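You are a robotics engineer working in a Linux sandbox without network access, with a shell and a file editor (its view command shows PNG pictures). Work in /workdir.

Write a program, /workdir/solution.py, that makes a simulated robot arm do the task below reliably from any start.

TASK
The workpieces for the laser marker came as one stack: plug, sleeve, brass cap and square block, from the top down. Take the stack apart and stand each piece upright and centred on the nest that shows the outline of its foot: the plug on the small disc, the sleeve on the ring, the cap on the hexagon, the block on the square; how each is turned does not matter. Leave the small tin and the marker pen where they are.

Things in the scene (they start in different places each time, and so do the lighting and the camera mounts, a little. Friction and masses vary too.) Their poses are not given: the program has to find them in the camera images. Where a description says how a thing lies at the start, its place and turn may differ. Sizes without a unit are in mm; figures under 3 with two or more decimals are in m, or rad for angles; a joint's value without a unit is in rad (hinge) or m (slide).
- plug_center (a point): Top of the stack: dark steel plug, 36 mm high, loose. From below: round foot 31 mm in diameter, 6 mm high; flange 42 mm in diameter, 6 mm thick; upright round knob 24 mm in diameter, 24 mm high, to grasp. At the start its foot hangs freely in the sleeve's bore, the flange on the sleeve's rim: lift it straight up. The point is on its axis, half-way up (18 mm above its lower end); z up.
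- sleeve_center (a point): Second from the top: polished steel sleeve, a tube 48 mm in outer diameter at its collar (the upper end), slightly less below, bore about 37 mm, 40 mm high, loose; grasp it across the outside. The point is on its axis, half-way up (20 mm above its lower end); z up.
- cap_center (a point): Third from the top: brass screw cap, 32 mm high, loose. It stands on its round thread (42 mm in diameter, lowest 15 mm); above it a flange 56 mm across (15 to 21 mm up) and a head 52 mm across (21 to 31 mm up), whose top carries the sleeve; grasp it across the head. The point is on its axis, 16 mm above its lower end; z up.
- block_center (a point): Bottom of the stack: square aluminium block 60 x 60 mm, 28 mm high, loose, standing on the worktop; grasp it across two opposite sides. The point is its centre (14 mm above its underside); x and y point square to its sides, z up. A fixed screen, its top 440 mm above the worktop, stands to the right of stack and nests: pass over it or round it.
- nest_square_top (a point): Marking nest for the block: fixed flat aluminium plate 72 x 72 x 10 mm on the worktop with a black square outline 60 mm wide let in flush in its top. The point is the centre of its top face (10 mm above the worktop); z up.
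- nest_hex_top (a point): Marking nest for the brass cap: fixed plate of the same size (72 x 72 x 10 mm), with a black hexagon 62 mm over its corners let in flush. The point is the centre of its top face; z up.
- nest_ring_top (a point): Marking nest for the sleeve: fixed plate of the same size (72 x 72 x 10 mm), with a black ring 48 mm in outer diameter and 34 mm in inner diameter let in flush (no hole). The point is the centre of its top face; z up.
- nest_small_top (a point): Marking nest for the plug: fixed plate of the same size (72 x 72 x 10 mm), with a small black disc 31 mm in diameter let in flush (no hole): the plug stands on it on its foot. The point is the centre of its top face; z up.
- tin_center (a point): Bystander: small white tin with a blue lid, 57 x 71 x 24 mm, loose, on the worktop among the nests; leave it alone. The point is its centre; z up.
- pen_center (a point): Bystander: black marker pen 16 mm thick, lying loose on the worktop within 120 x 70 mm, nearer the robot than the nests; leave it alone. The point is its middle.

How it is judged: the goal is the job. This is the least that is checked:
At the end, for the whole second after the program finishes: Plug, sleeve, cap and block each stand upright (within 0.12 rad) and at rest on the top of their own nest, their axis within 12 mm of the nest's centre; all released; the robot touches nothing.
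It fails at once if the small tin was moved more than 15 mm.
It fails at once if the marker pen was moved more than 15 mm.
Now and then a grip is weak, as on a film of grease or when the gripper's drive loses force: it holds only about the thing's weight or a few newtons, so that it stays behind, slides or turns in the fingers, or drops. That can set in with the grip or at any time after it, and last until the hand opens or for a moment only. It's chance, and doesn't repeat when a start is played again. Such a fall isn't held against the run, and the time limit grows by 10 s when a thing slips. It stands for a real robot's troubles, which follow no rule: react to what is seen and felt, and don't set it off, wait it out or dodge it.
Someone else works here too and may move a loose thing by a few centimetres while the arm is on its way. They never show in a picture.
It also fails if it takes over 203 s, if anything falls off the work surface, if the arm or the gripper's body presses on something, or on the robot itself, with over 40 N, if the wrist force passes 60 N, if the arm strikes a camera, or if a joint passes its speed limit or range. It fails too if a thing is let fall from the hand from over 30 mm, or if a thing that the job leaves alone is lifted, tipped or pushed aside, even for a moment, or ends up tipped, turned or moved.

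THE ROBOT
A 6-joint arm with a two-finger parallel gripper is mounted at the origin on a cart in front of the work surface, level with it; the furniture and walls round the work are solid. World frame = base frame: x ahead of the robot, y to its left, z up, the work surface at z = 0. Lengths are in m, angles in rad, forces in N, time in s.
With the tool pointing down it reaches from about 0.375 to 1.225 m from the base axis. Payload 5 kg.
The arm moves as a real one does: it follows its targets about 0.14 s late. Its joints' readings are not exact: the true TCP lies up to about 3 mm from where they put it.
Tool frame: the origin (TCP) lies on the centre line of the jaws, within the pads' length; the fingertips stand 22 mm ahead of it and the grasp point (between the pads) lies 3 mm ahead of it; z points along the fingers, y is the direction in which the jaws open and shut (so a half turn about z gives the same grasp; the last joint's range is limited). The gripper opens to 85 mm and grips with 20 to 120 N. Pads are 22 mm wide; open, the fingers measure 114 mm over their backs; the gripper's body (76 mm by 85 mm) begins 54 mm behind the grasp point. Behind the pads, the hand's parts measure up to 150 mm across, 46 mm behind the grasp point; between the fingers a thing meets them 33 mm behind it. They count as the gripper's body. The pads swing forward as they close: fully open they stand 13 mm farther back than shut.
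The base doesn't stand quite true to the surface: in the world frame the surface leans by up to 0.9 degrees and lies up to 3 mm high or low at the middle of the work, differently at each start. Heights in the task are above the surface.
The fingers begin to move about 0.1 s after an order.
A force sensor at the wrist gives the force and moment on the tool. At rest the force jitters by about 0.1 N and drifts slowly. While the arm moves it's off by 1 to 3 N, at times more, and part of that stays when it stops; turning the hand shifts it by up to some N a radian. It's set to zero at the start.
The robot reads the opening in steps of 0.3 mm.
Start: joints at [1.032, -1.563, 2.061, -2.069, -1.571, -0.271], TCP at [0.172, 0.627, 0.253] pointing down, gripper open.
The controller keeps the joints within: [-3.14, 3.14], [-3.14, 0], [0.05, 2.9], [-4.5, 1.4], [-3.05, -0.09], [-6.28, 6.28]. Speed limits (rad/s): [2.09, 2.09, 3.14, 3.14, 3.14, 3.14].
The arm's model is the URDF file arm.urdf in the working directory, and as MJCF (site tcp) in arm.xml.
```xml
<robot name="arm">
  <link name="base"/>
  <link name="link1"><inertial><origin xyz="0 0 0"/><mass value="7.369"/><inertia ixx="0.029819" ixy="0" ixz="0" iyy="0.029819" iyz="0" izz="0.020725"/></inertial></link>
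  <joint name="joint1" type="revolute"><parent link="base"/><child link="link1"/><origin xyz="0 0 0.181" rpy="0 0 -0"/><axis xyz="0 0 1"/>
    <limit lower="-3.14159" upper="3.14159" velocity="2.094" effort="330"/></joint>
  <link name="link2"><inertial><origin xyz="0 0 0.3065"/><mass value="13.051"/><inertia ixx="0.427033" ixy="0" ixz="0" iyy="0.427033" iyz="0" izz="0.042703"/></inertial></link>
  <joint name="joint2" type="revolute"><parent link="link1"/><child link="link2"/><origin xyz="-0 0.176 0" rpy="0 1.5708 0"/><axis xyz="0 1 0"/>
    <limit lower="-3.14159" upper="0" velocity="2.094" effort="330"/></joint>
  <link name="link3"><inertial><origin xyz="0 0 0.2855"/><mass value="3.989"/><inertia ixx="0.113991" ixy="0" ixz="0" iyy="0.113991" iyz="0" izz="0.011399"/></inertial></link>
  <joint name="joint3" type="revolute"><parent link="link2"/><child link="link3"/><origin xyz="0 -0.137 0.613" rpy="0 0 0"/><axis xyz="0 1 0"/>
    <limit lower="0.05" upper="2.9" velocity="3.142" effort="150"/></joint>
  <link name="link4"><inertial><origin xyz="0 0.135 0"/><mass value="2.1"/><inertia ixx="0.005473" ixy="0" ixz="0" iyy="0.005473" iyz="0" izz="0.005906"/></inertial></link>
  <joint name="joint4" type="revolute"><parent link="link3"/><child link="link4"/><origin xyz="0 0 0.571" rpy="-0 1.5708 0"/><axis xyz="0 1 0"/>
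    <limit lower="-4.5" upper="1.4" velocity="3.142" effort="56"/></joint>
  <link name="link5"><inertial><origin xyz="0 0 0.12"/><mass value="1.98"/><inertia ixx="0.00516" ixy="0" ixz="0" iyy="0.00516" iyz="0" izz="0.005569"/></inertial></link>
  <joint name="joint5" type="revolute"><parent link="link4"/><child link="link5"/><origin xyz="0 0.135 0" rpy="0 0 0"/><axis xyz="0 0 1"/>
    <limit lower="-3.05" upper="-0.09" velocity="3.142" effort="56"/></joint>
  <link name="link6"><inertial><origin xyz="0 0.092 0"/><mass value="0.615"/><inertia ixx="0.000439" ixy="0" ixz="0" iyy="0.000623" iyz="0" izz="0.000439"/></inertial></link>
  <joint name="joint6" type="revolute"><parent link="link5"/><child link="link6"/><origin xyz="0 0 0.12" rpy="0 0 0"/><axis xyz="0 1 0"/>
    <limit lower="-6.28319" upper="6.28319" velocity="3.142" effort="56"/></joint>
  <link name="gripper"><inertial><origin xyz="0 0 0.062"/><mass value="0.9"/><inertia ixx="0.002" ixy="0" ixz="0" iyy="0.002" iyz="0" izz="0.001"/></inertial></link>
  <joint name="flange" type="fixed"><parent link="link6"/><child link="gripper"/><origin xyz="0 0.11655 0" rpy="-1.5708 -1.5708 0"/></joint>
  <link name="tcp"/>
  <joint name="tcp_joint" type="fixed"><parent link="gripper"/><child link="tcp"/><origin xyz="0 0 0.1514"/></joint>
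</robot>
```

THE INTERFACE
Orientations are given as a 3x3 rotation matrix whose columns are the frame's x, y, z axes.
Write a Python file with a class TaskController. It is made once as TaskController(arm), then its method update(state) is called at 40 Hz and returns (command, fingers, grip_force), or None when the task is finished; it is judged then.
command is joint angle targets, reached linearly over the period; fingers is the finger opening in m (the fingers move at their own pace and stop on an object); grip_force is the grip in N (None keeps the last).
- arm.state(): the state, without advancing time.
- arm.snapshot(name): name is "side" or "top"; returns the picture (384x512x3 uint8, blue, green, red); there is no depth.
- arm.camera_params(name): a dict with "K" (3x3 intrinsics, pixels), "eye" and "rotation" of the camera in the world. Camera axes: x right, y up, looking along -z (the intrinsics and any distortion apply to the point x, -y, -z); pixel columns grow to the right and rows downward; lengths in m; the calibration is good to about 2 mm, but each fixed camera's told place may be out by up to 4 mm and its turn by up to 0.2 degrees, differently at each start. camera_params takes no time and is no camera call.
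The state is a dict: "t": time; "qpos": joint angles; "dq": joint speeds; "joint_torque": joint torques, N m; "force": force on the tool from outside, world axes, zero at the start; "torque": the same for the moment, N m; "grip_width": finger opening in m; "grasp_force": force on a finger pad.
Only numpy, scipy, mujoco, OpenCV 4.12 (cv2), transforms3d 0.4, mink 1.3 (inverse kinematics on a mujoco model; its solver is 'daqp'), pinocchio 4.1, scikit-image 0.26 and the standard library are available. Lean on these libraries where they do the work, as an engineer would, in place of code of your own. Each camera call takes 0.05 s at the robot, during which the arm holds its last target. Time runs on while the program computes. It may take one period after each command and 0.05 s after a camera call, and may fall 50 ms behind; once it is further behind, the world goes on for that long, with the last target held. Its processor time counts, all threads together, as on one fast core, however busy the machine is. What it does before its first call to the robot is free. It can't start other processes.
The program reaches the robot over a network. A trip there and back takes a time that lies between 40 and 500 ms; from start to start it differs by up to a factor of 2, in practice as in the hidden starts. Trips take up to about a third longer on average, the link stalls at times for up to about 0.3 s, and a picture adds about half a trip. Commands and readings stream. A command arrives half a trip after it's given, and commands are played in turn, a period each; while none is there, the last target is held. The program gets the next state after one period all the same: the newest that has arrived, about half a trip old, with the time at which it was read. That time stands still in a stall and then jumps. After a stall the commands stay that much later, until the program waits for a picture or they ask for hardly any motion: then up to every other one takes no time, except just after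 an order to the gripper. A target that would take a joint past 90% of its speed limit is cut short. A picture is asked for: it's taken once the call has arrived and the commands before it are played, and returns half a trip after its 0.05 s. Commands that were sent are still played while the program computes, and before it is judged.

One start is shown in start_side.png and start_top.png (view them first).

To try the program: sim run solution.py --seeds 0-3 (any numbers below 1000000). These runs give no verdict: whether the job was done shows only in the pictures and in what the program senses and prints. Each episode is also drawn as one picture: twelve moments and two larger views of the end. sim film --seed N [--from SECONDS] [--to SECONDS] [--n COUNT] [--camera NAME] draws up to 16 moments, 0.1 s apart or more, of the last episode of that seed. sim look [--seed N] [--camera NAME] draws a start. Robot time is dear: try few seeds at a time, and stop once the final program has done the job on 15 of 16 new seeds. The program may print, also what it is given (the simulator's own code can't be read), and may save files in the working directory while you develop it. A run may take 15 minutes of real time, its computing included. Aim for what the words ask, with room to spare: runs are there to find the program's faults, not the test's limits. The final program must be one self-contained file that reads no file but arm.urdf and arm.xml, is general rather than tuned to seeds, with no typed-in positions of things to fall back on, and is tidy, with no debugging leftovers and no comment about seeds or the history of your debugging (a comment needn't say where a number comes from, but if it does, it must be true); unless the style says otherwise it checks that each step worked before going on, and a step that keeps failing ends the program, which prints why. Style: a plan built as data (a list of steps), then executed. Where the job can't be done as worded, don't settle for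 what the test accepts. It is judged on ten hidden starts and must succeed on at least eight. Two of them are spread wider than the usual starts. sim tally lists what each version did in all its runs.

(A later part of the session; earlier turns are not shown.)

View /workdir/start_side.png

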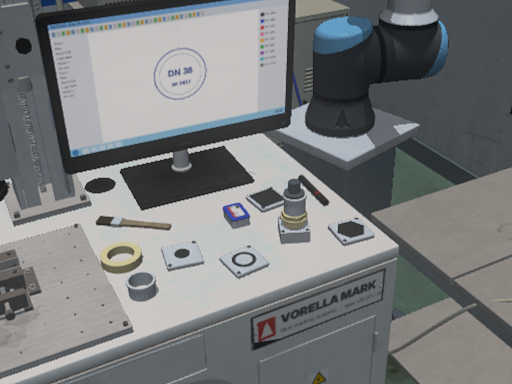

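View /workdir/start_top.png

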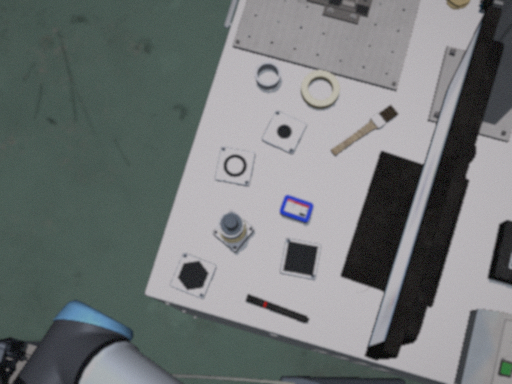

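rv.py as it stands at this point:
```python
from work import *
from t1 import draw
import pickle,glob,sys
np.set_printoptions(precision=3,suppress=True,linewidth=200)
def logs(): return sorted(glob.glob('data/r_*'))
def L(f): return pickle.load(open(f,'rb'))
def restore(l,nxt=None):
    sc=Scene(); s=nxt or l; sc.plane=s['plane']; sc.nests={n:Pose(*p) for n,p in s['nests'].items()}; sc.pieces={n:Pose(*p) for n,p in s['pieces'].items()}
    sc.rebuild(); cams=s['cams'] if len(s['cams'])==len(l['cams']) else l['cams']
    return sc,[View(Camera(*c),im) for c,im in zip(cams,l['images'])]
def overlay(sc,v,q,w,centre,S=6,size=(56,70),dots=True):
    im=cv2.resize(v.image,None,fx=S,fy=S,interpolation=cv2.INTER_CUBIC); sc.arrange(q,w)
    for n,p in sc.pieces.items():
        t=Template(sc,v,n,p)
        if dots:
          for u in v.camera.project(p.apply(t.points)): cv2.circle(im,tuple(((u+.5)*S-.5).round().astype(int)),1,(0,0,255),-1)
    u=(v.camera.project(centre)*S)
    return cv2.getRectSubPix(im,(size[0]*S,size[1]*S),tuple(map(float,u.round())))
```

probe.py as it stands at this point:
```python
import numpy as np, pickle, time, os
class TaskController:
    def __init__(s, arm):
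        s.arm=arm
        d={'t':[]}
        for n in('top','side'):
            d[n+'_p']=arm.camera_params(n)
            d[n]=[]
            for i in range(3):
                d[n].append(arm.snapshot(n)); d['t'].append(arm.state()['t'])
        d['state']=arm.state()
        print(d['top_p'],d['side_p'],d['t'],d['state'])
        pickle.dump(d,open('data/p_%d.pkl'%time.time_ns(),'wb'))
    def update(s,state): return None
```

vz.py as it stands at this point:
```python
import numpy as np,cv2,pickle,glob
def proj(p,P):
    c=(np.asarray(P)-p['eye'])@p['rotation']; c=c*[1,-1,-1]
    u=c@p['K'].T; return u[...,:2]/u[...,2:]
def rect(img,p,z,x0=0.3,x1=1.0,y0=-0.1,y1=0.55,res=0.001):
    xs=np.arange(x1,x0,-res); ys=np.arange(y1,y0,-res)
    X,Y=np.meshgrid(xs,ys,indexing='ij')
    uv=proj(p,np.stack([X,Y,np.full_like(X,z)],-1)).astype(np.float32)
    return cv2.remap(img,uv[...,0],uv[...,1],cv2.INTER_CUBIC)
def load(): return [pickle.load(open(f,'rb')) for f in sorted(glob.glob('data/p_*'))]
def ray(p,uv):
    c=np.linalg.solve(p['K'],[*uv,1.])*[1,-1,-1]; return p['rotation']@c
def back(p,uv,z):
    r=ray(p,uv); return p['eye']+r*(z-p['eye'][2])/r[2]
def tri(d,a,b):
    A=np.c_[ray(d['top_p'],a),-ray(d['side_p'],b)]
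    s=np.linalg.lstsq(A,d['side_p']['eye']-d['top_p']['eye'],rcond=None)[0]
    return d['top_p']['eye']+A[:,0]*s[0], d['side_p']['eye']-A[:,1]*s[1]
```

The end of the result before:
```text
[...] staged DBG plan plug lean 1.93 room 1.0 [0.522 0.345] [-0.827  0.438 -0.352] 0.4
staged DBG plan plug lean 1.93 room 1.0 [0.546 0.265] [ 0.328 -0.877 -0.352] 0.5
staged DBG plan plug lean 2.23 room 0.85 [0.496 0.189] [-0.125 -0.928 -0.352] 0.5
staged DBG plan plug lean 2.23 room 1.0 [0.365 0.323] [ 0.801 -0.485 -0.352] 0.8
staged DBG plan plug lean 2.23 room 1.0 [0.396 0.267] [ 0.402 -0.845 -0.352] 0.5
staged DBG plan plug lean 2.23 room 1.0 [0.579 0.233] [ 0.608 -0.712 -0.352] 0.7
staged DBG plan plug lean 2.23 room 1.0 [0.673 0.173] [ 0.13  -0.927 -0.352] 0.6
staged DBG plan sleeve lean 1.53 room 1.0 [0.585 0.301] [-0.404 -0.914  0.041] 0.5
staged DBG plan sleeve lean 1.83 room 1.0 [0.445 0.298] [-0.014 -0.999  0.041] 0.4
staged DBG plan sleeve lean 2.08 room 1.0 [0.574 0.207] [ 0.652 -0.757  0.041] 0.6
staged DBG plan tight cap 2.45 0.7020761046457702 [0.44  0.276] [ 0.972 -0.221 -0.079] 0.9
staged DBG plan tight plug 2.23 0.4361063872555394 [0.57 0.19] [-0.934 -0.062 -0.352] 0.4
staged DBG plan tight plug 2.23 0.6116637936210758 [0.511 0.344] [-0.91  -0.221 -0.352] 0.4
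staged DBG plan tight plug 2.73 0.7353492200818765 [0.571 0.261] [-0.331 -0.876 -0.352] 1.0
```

```bash
cd /workdir; cat > src/scen.py <<'E'

_Dev = TaskController
class TaskController(_Dev):
    def __init__(s, arm):
        super().__init__(arm); s.rng = np.random.default_rng(int(s.told[0].eye[0] * 1e7)); s.todo = dict(SCEN)
    def move_piece(s, name, transfer):
        kind = s.todo.pop(name, None); piece = PIECES[name]; sc = s.scene; nest = sc.nests[piece.nest]
        if kind == 'edge':
            dirs = [nest.R @ yaw(a)[:, 0] for a in np.arange(4) * np.pi / 2]
            d = max(dirs, key=lambda d: sc.inside_work([nest.p + .04 * d])[0])
            t = s.planner.choose(s.q, name, [top_grasp(piece, l) for l in LEANS], s.planner.sources(name),
                [Pose(nest.p + d * (.036 + .3 * piece.tiers[0][0]), yaw(a)) for a in HEADINGS], s.cameras[1].eye, [])
        if kind == 'lie':
            t = None; tilt = piece.lying[-1]
            for _ in range(300):
                xy = np.mean([p.p[:2] for p in sc.nests.values()], 0) + s.rng.normal(0, .09, 2)
                R = toppled(s.rng.uniform(0, 6.28), tilt) @ yaw(np.pi)
                g = Pose(sc.on_table(xy, piece.middle_height(tilt)) - R[:, 2] * piece.height / 2, R)
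                sc.arrange(s.q, .085, **{name: g})
                if sc.inside_work([g.p])[0] < -.01 or sc.distance([name], ['nests', 'clutter'] + [o for o in PIECES if o != name], .012) < .012: continue
                t = s.planner.choose(s.q, name, [top_grasp(piece, l) for l in (.8, .95)], s.planner.sources(name), [g], s.cameras[1].eye, [])
                if t: break
        if kind and t: print('SCENARIO', kind, name, t.goal.p, t.goal.R[:, 2]); transfer = t
        yield from super().move_piece(name, transfer)
        if kind: s.last_set = None; s.lost.add(name)
E
mk(){ (cat dev.py; echo "SCEN=$2"; cat src/scen.py) > $1; }
mk scenA.py "{'plug':'lie','sleeve':'lie'}"; mk scenB.py "{'plug':'edge','cap':'lie','block':'edge'}"
sim run scenA.py --seeds 10-11 > o1; sim run scenB.py --seeds 12 > o2; cat o1 o2 | grep -v 'offset\|lifted'
```

```text
seed 10: stopped at 213.01 s: out of time (213.01 s, 21.27 s of it while the program computed)
  peaks (forces smoothed over 0.04 s; joint_speed as a share of its limit): {'wrist_N': 31.52, 'joint_speed': 0.69}
  printed:
    log data/r_1799218753205445867.pkl
    DBG search block [512.7 231.5  -0. ] 0.3
    DBG seen block [512.7 231.5  -0. ] 0.0 0.33
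    DBG search cap [507.1 226.1  28. ] 0.23
    DBG seen cap [507.1 226.1  28. ] 0.0 0.26
    DBG seen sleeve [507.8 226.2  59. ] 0.0 0.59
    DBG seen plug [510.1 224.8  93. ] 0.0 0.4
    DBG touch 0.0023032476601684056
    DBG seen block [508.8 228.4   2.1] 0.0 0.31
    DBG search cap [507.6 226.6  30.1] 0.23
    DBG seen cap [500.6 217.   34.7] 0.8 0.3
    DBG seen sleeve [513.1 227.5  30.1] 0.0 0.48
    DBG search plug [517.  223.7  64. ] 0.09
    DBG seen plug [508.8 224.4  92.5] 0.15 0.44
    DBG plan plug lean 0.28 room 1.0
    DBG plan plug lean 0.95 room 0.8
    SCENARIO lie plug [0.51  0.287 0.027] [-0.351  0.868 -0.352]
    DBG hover plug [0.24 0.24 0.14]
    DBG grip plug 0.022113 30.061970771639608 [ 0.132 -0.35   1.195]
    DBG landed 0.004717514031015221 0.022113
    DBG seen block [508.8 228.4   2.1] 0.0 0.3
    DBG search cap [510.4 229.6  30.1] 0.19
    DBG seen cap [505.3 220.2  33.3] 0.47 0.29
    DBG seen sleeve [512.8 227.1  30.1] 0.0 0.4
    DBG search plug [506.1 304.2   2.8] 0.12
    DBG seen plug [513.5 292.6  27.5] 2.06 0.26
    35.3 s, put_on_nest plug: it is not upright yet
    DBG plan tight plug None 0.4
    DBG plan plug lean 2.06 room 0.98
    DBG hover plug [0.26 0.31 0.09]
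    DBG grip plug 0.036582 30.55009027943015 [-0.458 -0.644  3.707]
    DBG landed -0.0027535490445999705 0.036582
    DBG seen block [508.8 228.4   2.1] 0.0 0.31
    DBG search cap [510.5 229.9  30.1] 0.23
    DBG seen cap [503.1 220.4  31.7] 0.52 0.28
    DBG seen sleeve [512.8 227.   30.1] 0.0 0.4
    DBG search plug [502.4 324.3   3. ] 0.12
    DBG seen plug [508.1 310.6  24.6] 1.92 0.28
    61.4 s, put_on_nest plug: it is not upright yet
    DBG plan plug lean 1.2 room 0.88
    DBG hover plug [0.29 0.31 0.13]
    DBG grip plug 0.022386000000000003 30.365017438307405 [ 0.157 -0.144  0.954]
    DBG landed 0.003766680056040292 0.022386000000000003
    DBG seen block [508.9 228.4   2.1] 0.0 0.3
    DBG search cap [510.4 229.6  30.1] 0.23
    DBG seen cap [503.2 220.4  30.5] 0.52 0.28
    DBG seen sleeve [513.  227.1  30.1] 0.0 0.4
    DBG seen plug [406.  248.1  13.4] 0.0 0.5
    87.5 s, put_on_nest plug: it is 5 mm off centre
    DBG plan plug lean 0.28 room 1.0
    DBG hover plug [0.55 0.52 0.27]
    DBG grip plug 0.022386000000000003 29.170672920299694 [-0.879 -0.019  4.412]
    DBG landed 3.1459620098331365e-05 0.022386000000000003
    DBG seen block [508.9 228.4   2.1] 0.0 0.31
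    DBG search cap [510.  229.7  30.1] 0.24
    DBG seen cap [501.8 221.6  30.8] 0.52 0.3
    DBG seen sleeve [513.  227.1  30.1] 0.0 0.4
    DBG seen plug [403.9 244.2  13.3] 0.0 0.49
    110.0 s: the plug is seen 1.4 mm from its nest's centre.
    DBG plan sleeve lean 0.28 room 1.0
    DBG plan tight sleeve 0.95 0.7185010069261089
    SCENARIO lie sleeve [0.462 0.285 0.026] [0.567 0.823 0.041]
    DBG hover sleeve [0.24 0.26 0.19]
    DBG grip sleeve 0.049413000000000006 30.391032993793488 [-0.172  0.606  4.649]
    DBG landed 0.008283073926290935 0.04914
    DBG seen block [508.2 228.8   2.3] 0.0 0.43
    DBG search cap [477.4 295.    2.9] 0.17
    DBG seen cap [473.7 290.4  11.5] 0.48 0.38
    DBG search sleeve [493.1 238.7  30.5] 0.13
    DBG seen sleeve [586.  112.3  -2.1] 0.15 0.5
    DBG seen plug [402.7 244.5  13.3] 0.0 0.48
    136.0 s, put_on_nest sleeve: it is not upright yet
    DBG plan tight sleeve None 0.4
    136.0 s, put_on_nest sleeve: there is no free way to take it to its nest
    DBG seen block [508.1 228.8   2.1] 0.0 0.43
    DBG search cap [477.  295.5   3. ] 0.18
    DBG seen cap [473.6 289.5  11.8] 0.51 0.35
    DBG search sleeve [585.7 110.7   0.3] 0.46
    DBG seen sleeve [585.7 110.7   0.3] 0.0 0.49
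    DBG seen plug [402.8 244.3  13.4] 0.0 0.48
    DBG plan sleeve lean 0.65 room 0.89
    DBG hover sleeve [0.45 0.45 0.36]
    DBG grip sleeve 0.043407 30.03429022713135 [-0.711  0.34   3.267]
    DBG landed -0.0002913041509143566 0.043134000000000006
    DBG seen block [508.1 228.8   2.1] 0.0 0.42
    DBG search cap [476.7 294.9   3. ] 0.18
    DBG seen cap [473.9 288.5  12. ] 0.54 0.35
    DBG seen sleeve [440.7 378.6  14.1] 0.0 0.52
    DBG seen plug [403.  244.4  13.3] 0.0 0.48
    165.3 s: the sleeve is seen 2.3 mm from its nest's centre.
    DBG plan cap lean 0.52 room 1.0
    DBG hover cap [0.51 0.54 0.33]
    DBG grip cap 0.039039000000000004 0.0 [-0.021  0.012 -0.017]
    175.0 s, put_on_nest cap: the fingers closed to 39 mm, which is not its width
    DBG seen block [508.7 229.5   2.1] 0.0 0.41
    DBG search cap [482.6 294.4   3. ] 0.18
    DBG seen cap [475.5 289.3  11.6] 0.49 0.35
    DBG seen sleeve [441.4 379.5  14.1] 0.0 0.51
    DBG seen plug [403.6 245.4  13.3] 0.0 0.48
    DBG plan cap lean 0.52 room 0.88
    DBG hover cap [0.52 0.54 0.31]
    DBG grip cap 0.046956000000000005 39.37384843826294 [-2.589  1.598 13.268]
    DBG landed 0.010433380485970478 0.046956000000000005
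    DBG seen block [508.9 229.5   2.1] 0.0 0.42
    DBG seen cap [537.1 150.7  11.2] 0.0 0.58
    DBG seen sleeve [441.4 379.5  14.1] 0.0 0.51
    DBG seen plug [403.5 245.4  13.4] 0.0 0.49
    200.2 s, put_on_nest cap: it is 27 mm off centre
    DBG plan cap lean 0.52 room 1.0
    DBG hover cap [0.47 0.38 0.19]
    DBG grip cap 0.048867 39.99228358268738 [-0.896  1.125  8.484]
seed 11: ran (99.21 s, 7.7 s of it while the program computed)
  peaks (forces smoothed over 0.04 s; joint_speed as a share of its limit): {'wrist_N': 25.44, 'joint_speed': 0.69}
  printed:
    log data/r_1799218752985143066.pkl
    DBG seen block [558.8  86.6  -1.2] 0.0 0.41
    DBG seen cap [557.   83.8  26.8] 0.0 0.43
    DBG seen sleeve [558.2  86.1  57.8] 0.0 0.55
    DBG seen plug [558.   85.5  91.8] 0.0 0.46
    DBG touch 0.0008425036283574092
    DBG seen block [558.9  87.   -0.4] 0.0 0.41
    DBG seen cap [557.2  84.1  27.6] 0.0 0.43
    DBG seen sleeve [558.2  86.3  58.6] 0.0 0.55
    DBG seen plug [558.2  85.8  92.6] 0.0 0.46
    DBG plan plug lean 0.65 room 1.0
    DBG plan plug lean 0.95 room 0.82
    SCENARIO lie plug [0.536 0.164 0.023] [ 0.275  0.895 -0.352]
    DBG hover plug [0.41 0.41 0.23]
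    DBG grip plug 0.022386000000000003 29.302955756429583 [-0.276  0.156  1.209]
    DBG landed -0.002228626802257931 0.022386000000000003
    DBG seen block [559.1  87.5  -0.4] 0.0 0.39
    DBG seen cap [557.3  84.4  27.6] 0.0 0.41
    DBG seen sleeve [559.7  84.9  58.6] 0.0 0.56
    DBG search plug [545.4 174.5  -0.8] 0.23
    DBG seen plug [540.1 160.4  22.4] 1.94 0.43
    35.9 s, put_on_nest plug: it is not upright yet
    DBG plan plug lean 0.95 room 0.81
    DBG hover plug [0.57 0.47 0.29]
    DBG grip plug 0.022659000000000002 29.52680832822807 [-0.064  0.036  0.713]
    DBG landed -0.0020652887408489154 0.022659000000000002
    DBG seen block [558.9  87.5  -0.4] 0.0 0.4
    DBG seen cap [557.   83.5  27.6] 0.0 0.41
    DBG seen sleeve [559.7  84.9  58.6] 0.0 0.56
    DBG seen plug [606.3 324.3   8.7] 0.0 0.46
    62.9 s: the plug is seen 2.9 mm from its nest's centre.
    DBG plan sleeve lean 0.65 room 1.0
    DBG plan sleeve lean 0.8 room 0.88
    SCENARIO lie sleeve [0.565 0.218 0.021] [-0.813  0.58   0.041]
    DBG hover sleeve [0.41 0.37 0.23]
    DBG grip sleeve 0.046137000000000004 30.8462648616387 [0.464 0.047 2.328]
    DBG landed -0.0021901413193207014 0.046137000000000004
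    DBG seen block [558.9  87.6  -0.4] 0.0 0.39
    DBG seen cap [558.2  85.3  27.6] 0.0 0.56
    DBG search sleeve [555.1 228.7  -1. ] 0.29
    DBG seen sleeve [516.9 180.2   8.7] 1.54 0.38
    DBG seen plug [606.3 324.4   8.7] 0.0 0.46
    88.6 s, put_on_nest sleeve: it is not upright yet
    DBG plan tight sleeve None 0.4
    DBG plan tight sleeve None 0.4
    DBG plan tight sleeve None 0.4
    DBG plan tight sleeve None 0.4
    88.6 s, put_on_nest sleeve: there is no free way to take it to its nest
    DBG seen block [558.8  87.1  -0.4] 0.0 0.39
    DBG seen cap [558.3  85.3  27.6] 0.0 0.56
    DBG search sleeve [555.  228.7  -1. ] 0.3
    DBG seen sleeve [541.6 214.4  13.2] 2.05 0.38
    DBG seen plug [606.4 324.6   8.7] 0.0 0.47
    DBG plan tight sleeve None 0.4
    DBG plan tight sleeve None 0.4
    DBG plan tight sleeve None 0.4
    DBG plan tight sleeve None 0.4
    90.8 s, put_on_nest sleeve: there is no free way to take it to its nest
    DBG seen block [558.8  87.   -0.4] 0.0 0.39
    DBG seen cap [558.3  85.2  27.6] 0.0 0.56
    DBG search sleeve [555.1 228.8  -1. ] 0.3
    DBG seen sleeve [517.2 179.9  14.5] 1.54 0.37
    DBG seen plug [606.1 324.    8.7] 0.0 0.46
    DBG plan tight sleeve None 0.4
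    DBG plan tight sleeve None 0.4
    DBG plan tight sleeve None 0.4
    DBG plan tight sleeve None 0.4
    92.8 s, put_on_nest sleeve: there is no free way to take it to its nest
    DBG seen block [558.8  86.9  -0.4] 0.0 0.39
    DBG seen cap [558.3  85.2  27.6] 0.0 0.56
    DBG search sleeve [555.5 229.1  -1. ] 0.29
    DBG seen sleeve [517.2 179.8  13.9] 1.54 0.37
    DBG seen plug [606.3 324.2   8.7] 0.0 0.46
    DBG plan tight sleeve None 0.4
    DBG plan tight sleeve None 0.4
    DBG plan tight sleeve None 0.4
    DBG plan tight sleeve None 0.4
    95.0 s, put_on_nest sleeve: there is no free way to take it to its nest
    DBG seen block [558.9  87.1  -0.4] 0.0 0.39
    DBG seen cap [558.3  85.2  27.6] 0.0 0.56
    DBG search sleeve [554.8 228.3  -1. ] 0.29
    DBG seen sleeve [517.2 179.8  14. ] 1.55 0.38
    DBG seen plug [606.3 324.2   8.7] 0.0 0.47
    DBG plan tight sleeve None 0.4
    DBG plan tight sleeve None 0.4
    DBG plan tight sleeve None 0.4
    DBG plan tight sleeve None 0.4
    97.1 s, put_on_nest sleeve: there is no free way to take it to its nest
    Stopped: put_on_nest sleeve failed 6 times.
seed 10 drawn, picture: /workdir/pics/film_13_10.png
seed 11 drawn, picture: /workdir/pics/film_13_11.png
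2 run
seed 12: ran (148.09 s, 9.02 s of it while the program computed)
  peaks (forces smoothed over 0.04 s; joint_speed as a share of its limit): {'wrist_N': 18.96, 'joint_speed': 0.68}
  printed:
    log data/r_1799219642269858653.pkl
    DBG seen block [494.5 232.5   0.9] 0.0 0.46
    DBG seen cap [493.1 230.7  28.9] 0.0 0.41
    DBG seen sleeve [492.3 232.7  59.9] 0.0 0.52
    DBG seen plug [495.5 233.9  93.9] 0.0 0.5
    DBG touch 0.0017809050569504627
    DBG seen block [494.8 233.    2.6] 0.0 0.46
    DBG seen cap [493.4 231.6  30.6] 0.0 0.41
    DBG seen sleeve [492.6 233.2  61.6] 0.0 0.52
    DBG seen plug [495.8 234.5  95.6] 0.0 0.5
    DBG plan plug lean 0.15 room 1.0
    DBG plan plug lean 0.28 room 1.0
    SCENARIO edge plug [0.639 0.177 0.014] [0. 0. 1.]
    DBG hover plug [0.48 0.46 0.29]
    DBG grip plug 0.022659000000000002 29.360055657016346 [0.179 0.063 0.98 ]
    13.6 s, put_on_nest plug: it has slipped out of the fingers
    DBG seen block [495.  233.2   2.6] 0.0 0.45
    DBG seen cap [493.4 231.2  30.6] 0.0 0.42
    DBG seen sleeve [491.9 232.4  61.6] 0.0 0.55
    DBG search plug [495.  233.   95.6] 0.51
    DBG seen plug [494.9 232.8  95.6] 0.0 0.54
    DBG plan plug lean 0.15 room 1.0
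    DBG hover plug [0.49 0.45 0.3 ]
    DBG grip plug 0.022659000000000002 29.306158777835662 [-0.858  0.136  1.533]
    DBG landed 0.0024405915722245444 0.022659000000000002
    DBG seen block [495.  233.1   2.6] 0.0 0.45
    DBG seen cap [493.3 230.6  30.6] 0.0 0.42
    DBG seen sleeve [494.1 232.8  61.6] 0.0 0.55
    DBG seen plug [679.6 176.   13.8] 0.0 0.6
    36.0 s: the plug is seen 1.1 mm from its nest's centre.
    DBG plan sleeve lean 0.15 room 0.92
    DBG hover sleeve [0.5  0.45 0.24]
    DBG grip sleeve 0.046137000000000004 30.145706967034958 [-0.856  0.217  3.042]
    DBG landed 7.514821695162738e-05 0.046137000000000004
    DBG seen block [494.7 233.4   2.6] 0.0 0.45
    DBG seen cap [494.3 232.8  30.6] 0.0 0.52
    DBG seen sleeve [484.2 372.5  12. ] 0.0 0.51
    DBG seen plug [679.4 176.2  13.8] 0.0 0.6
    54.8 s: the sleeve is seen 1.6 mm from its nest's centre.
    DBG plan cap lean 0.28 room 1.0
    DBG plan tight cap None 0.4
    DBG plan tight cap None 0.4
    DBG plan cap lean 0.8 room 1.0
    SCENARIO lie cap [0.603 0.196 0.032] [-0.101  0.992 -0.079]
    DBG hover cap [0.51 0.5  0.27]
    DBG grip cap 0.04914 40.283414125442505 [-0.417  1.745  7.141]
    DBG landed -0.0010862215007098192 0.048867
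    DBG seen block [493.9 232.8   2.6] 0.0 0.46
    DBG search cap [589.9 200.3   3.2] 0.25
    DBG seen cap [584.5 184.7  21.7] 1.3 0.41
    DBG seen sleeve [483.5 372.1  12. ] 0.0 0.51
    DBG seen plug [678.7 175.9  13.8] 0.0 0.6
    74.3 s, put_on_nest cap: it is not upright yet
    DBG plan cap lean 0.8 room 1.0
    DBG hover cap [0.62 0.57 0.31]
    DBG grip cap 0.049413000000000006 40.24101912975311 [-1.359  1.048  6.762]
    DBG landed 0.0038893557429557357 0.048321
    DBG seen block [493.8 232.8   2.6] 0.0 0.46
    DBG seen cap [602.1 337.   12.8] 0.0 0.6
    DBG seen sleeve [483.5 372.1  12. ] 0.0 0.51
    DBG seen plug [678.7 175.9  13.8] 0.0 0.6
    93.6 s, put_on_nest cap: it is 8 mm off centre
    DBG plan cap lean 0.0 room 1.0
    DBG hover cap [0.57 0.54 0.29]
    DBG grip cap 0.051324 1.3665961101651192 [-1.347  0.999  0.983]
    DBG landed 0.0005466029317705706 0.049413000000000006
    DBG seen block [493.9 232.9   2.6] 0.0 0.46
    DBG seen cap [607.8 331.6  12.8] 0.0 0.61
    DBG seen sleeve [483.5 372.1  12. ] 0.0 0.51
    DBG seen plug [678.7 175.9  13.8] 0.0 0.6
    108.0 s: the cap is seen 0.2 mm from its nest's centre.
    DBG plan block lean 0.28 room 1.0
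    DBG plan block lean 0.28 room 1.0
    SCENARIO edge block [0.438 0.266 0.012] [0. 0. 1.]
    DBG hover block [0.47 0.48 0.31]
    DBG grip block 0.059241 31.043173670768738 [-1.173  0.633  6.304]
    DBG landed 5.8730306097057317e-05 0.059241
    DBG search block [443.8 263.5   2.2] 0.32
    DBG seen block [436.7 265.    8.4] 0.24 0.47
    DBG seen cap [607.8 331.8  12.8] 0.0 0.61
    DBG seen sleeve [483.5 372.2  12. ] 0.0 0.51
    DBG seen plug [678.7 176.   13.8] 0.0 0.6
    126.2 s, put_on_nest block: it is not upright yet
    DBG plan block lean 0.28 room 1.0
    DBG hover block [0.48 0.5  0.26]
    DBG grip block 0.059241 31.58964693546295 [ 0.366 -0.197  3.132]
    DBG landed -0.00045833125803049213 0.059241
    DBG seen block [397.1 285.9  11.9] 0.0 0.4
    DBG seen cap [607.9 331.6  12.8] 0.0 0.61
    DBG seen sleeve [483.5 372.2  12. ] 0.0 0.51
    DBG seen plug [678.7 176.   13.8] 0.0 0.6
    146.3 s: the block is seen 2.8 mm from its nest's centre.
    Done after 146.3 s.
seed 12 drawn, picture: /workdir/pics/film_14_12.png
1 run
```

```bash
cd /workdir; python - <<'E'
from rv import *
R=[]
for f,idx in (('data/r_1799218753205445867.pkl',[0,2,10]),('data/r_1799218752985143066.pkl',[0,6,7])):
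    ls=L(f)['looks']; row=[]
    print([(i,round(l['t']),len(l['images'])) for i,l in enumerate(ls)])
    for i in idx:
        sc,vs=restore(ls[i],ls[i+1]); 
        if len(ls[i+1]['cams'])==1:
            nx=[l for l in ls[i+1:] if len(l['cams'])==2][0]; vs=[View(Camera(*c),im) for c,im in zip(nx['cams'],ls[i]['images'])]
        sc.screen=find_screen(vs[0])
        row.append(np.vstack(draw(sc,vs,ls[i]['q'],3,np.array([.52,.23,.02]),size=(220,170))))
    R.append(np.hstack(row))
cv2.imwrite('a.png',R[0]);cv2.imwrite('b.png',R[1])
E
```

View /workdir/a.png

View /workdir/b.png

```text
[(0, 1, 2), (1, 14, 1), (2, 35, 2), (3, 40, 1), (4, 61, 2), (5, 66, 1), (6, 88, 2), (7, 91, 1), (8, 110, 2), (9, 115, 1), (10, 136, 2), (11, 140, 2), (12, 145, 1), (13, 165, 2), (14, 170, 1), (15, 178, 2), (16, 182, 1), (17, 200, 2), (18, 204, 1)]
[(0, 1, 2), (1, 12, 1), (2, 36, 2), (3, 40, 1), (4, 63, 2), (5, 66, 1), (6, 89, 2), (7, 91, 2), (8, 93, 2), (9, 95, 2), (10, 97, 2)]
```

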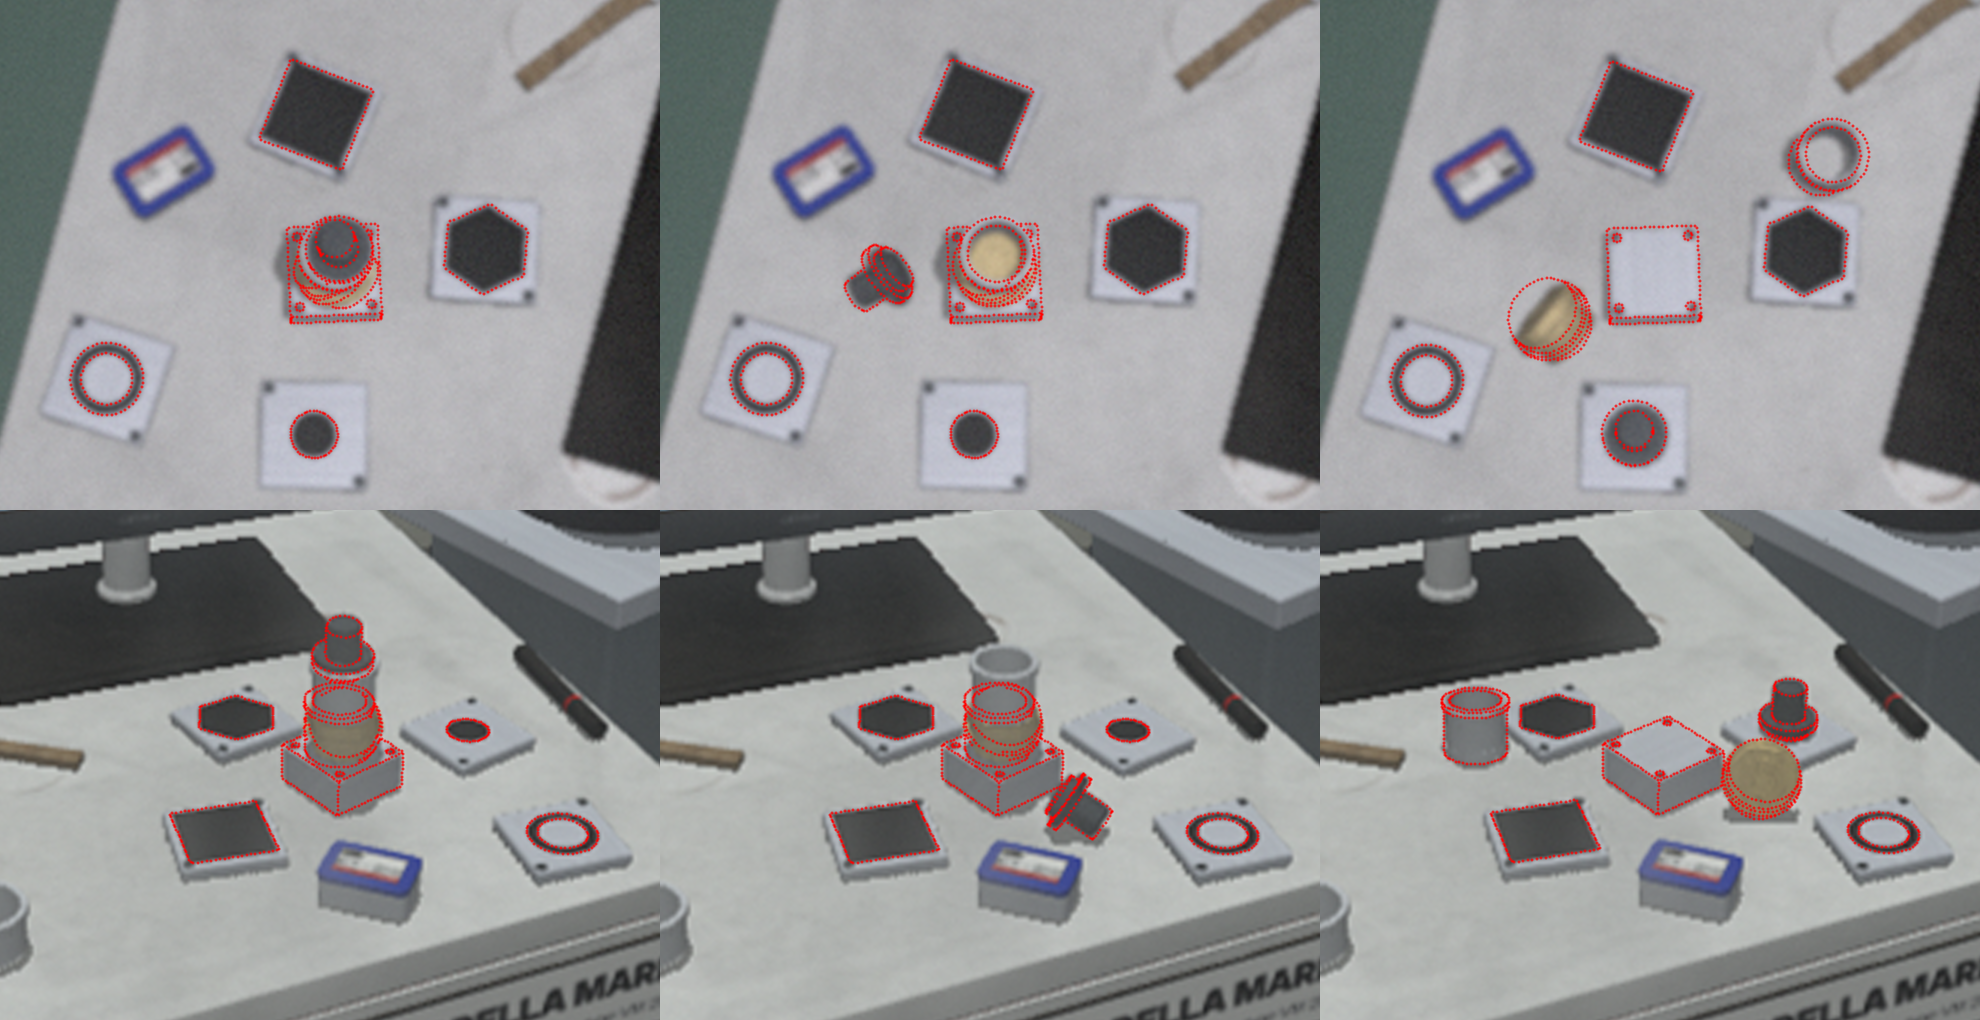

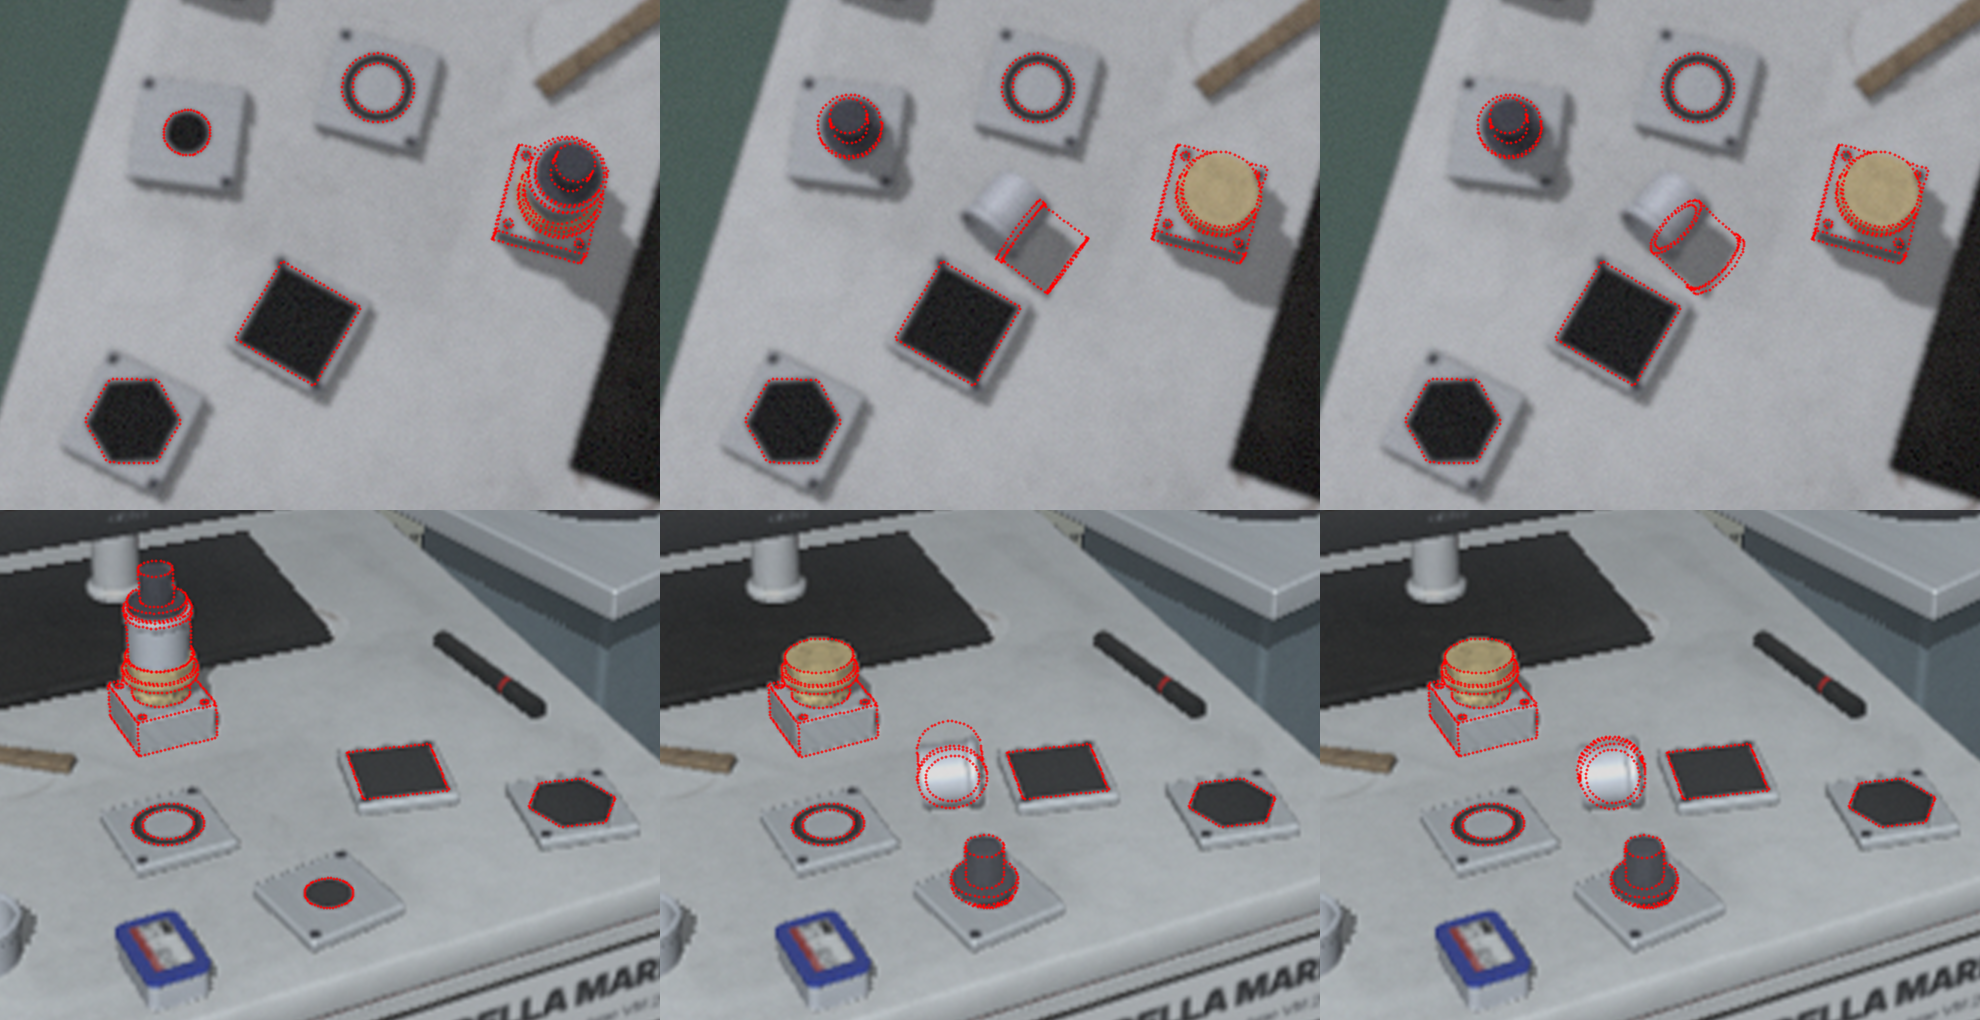

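```bash
cd /workdir; sed -i 's/range(3)/range(1)/; /print(d/d' probe.py; sim run probe.py --seeds 20-43 | tail -1; python - <<'E'
from rv import *
import vz
D=vz.load()
for f in logs()[-3:]:
    l=L(f)['looks'][0]
    d={n:[im] for n,im in zip(('top','side'),l['images'])}
    d.update({n+'_p':dict(K=c[0],eye=c[1],rotation=c[2]) for n,c in zip(('top','side'),l['cams'])}); d['state']=D[0]['state']
    pickle.dump(d,open(f.replace('r_','p_9'),'wb'))
D=vz.load(); print(len(D))
ims=[cv2.resize(vz.rect(d['top'][0],d['top_p'],.01,x0=.25,x1=.85,y0=-.05,y1=.5),None,fx=.4,fy=.4,interpolation=cv2.INTER_AREA) for d in D[6:]]
cv2.imwrite('a.png',np.vstack([np.hstack(ims[i:i+9]) for i in (0,9,18)]))
ims=[d['side'][0][130:320,160:380] for d in D[6:]]
cv2.imwrite('b.png',np.vstack([np.hstack(ims[i:i+9]) for i in (0,9,18)]))
cv2.imwrite('a.png',np.vstack([cv2.imread('a.png')[:,:1980],cv2.imread('b.png')]))
E
```

View /workdir/a.png

```text
24 run
33
```

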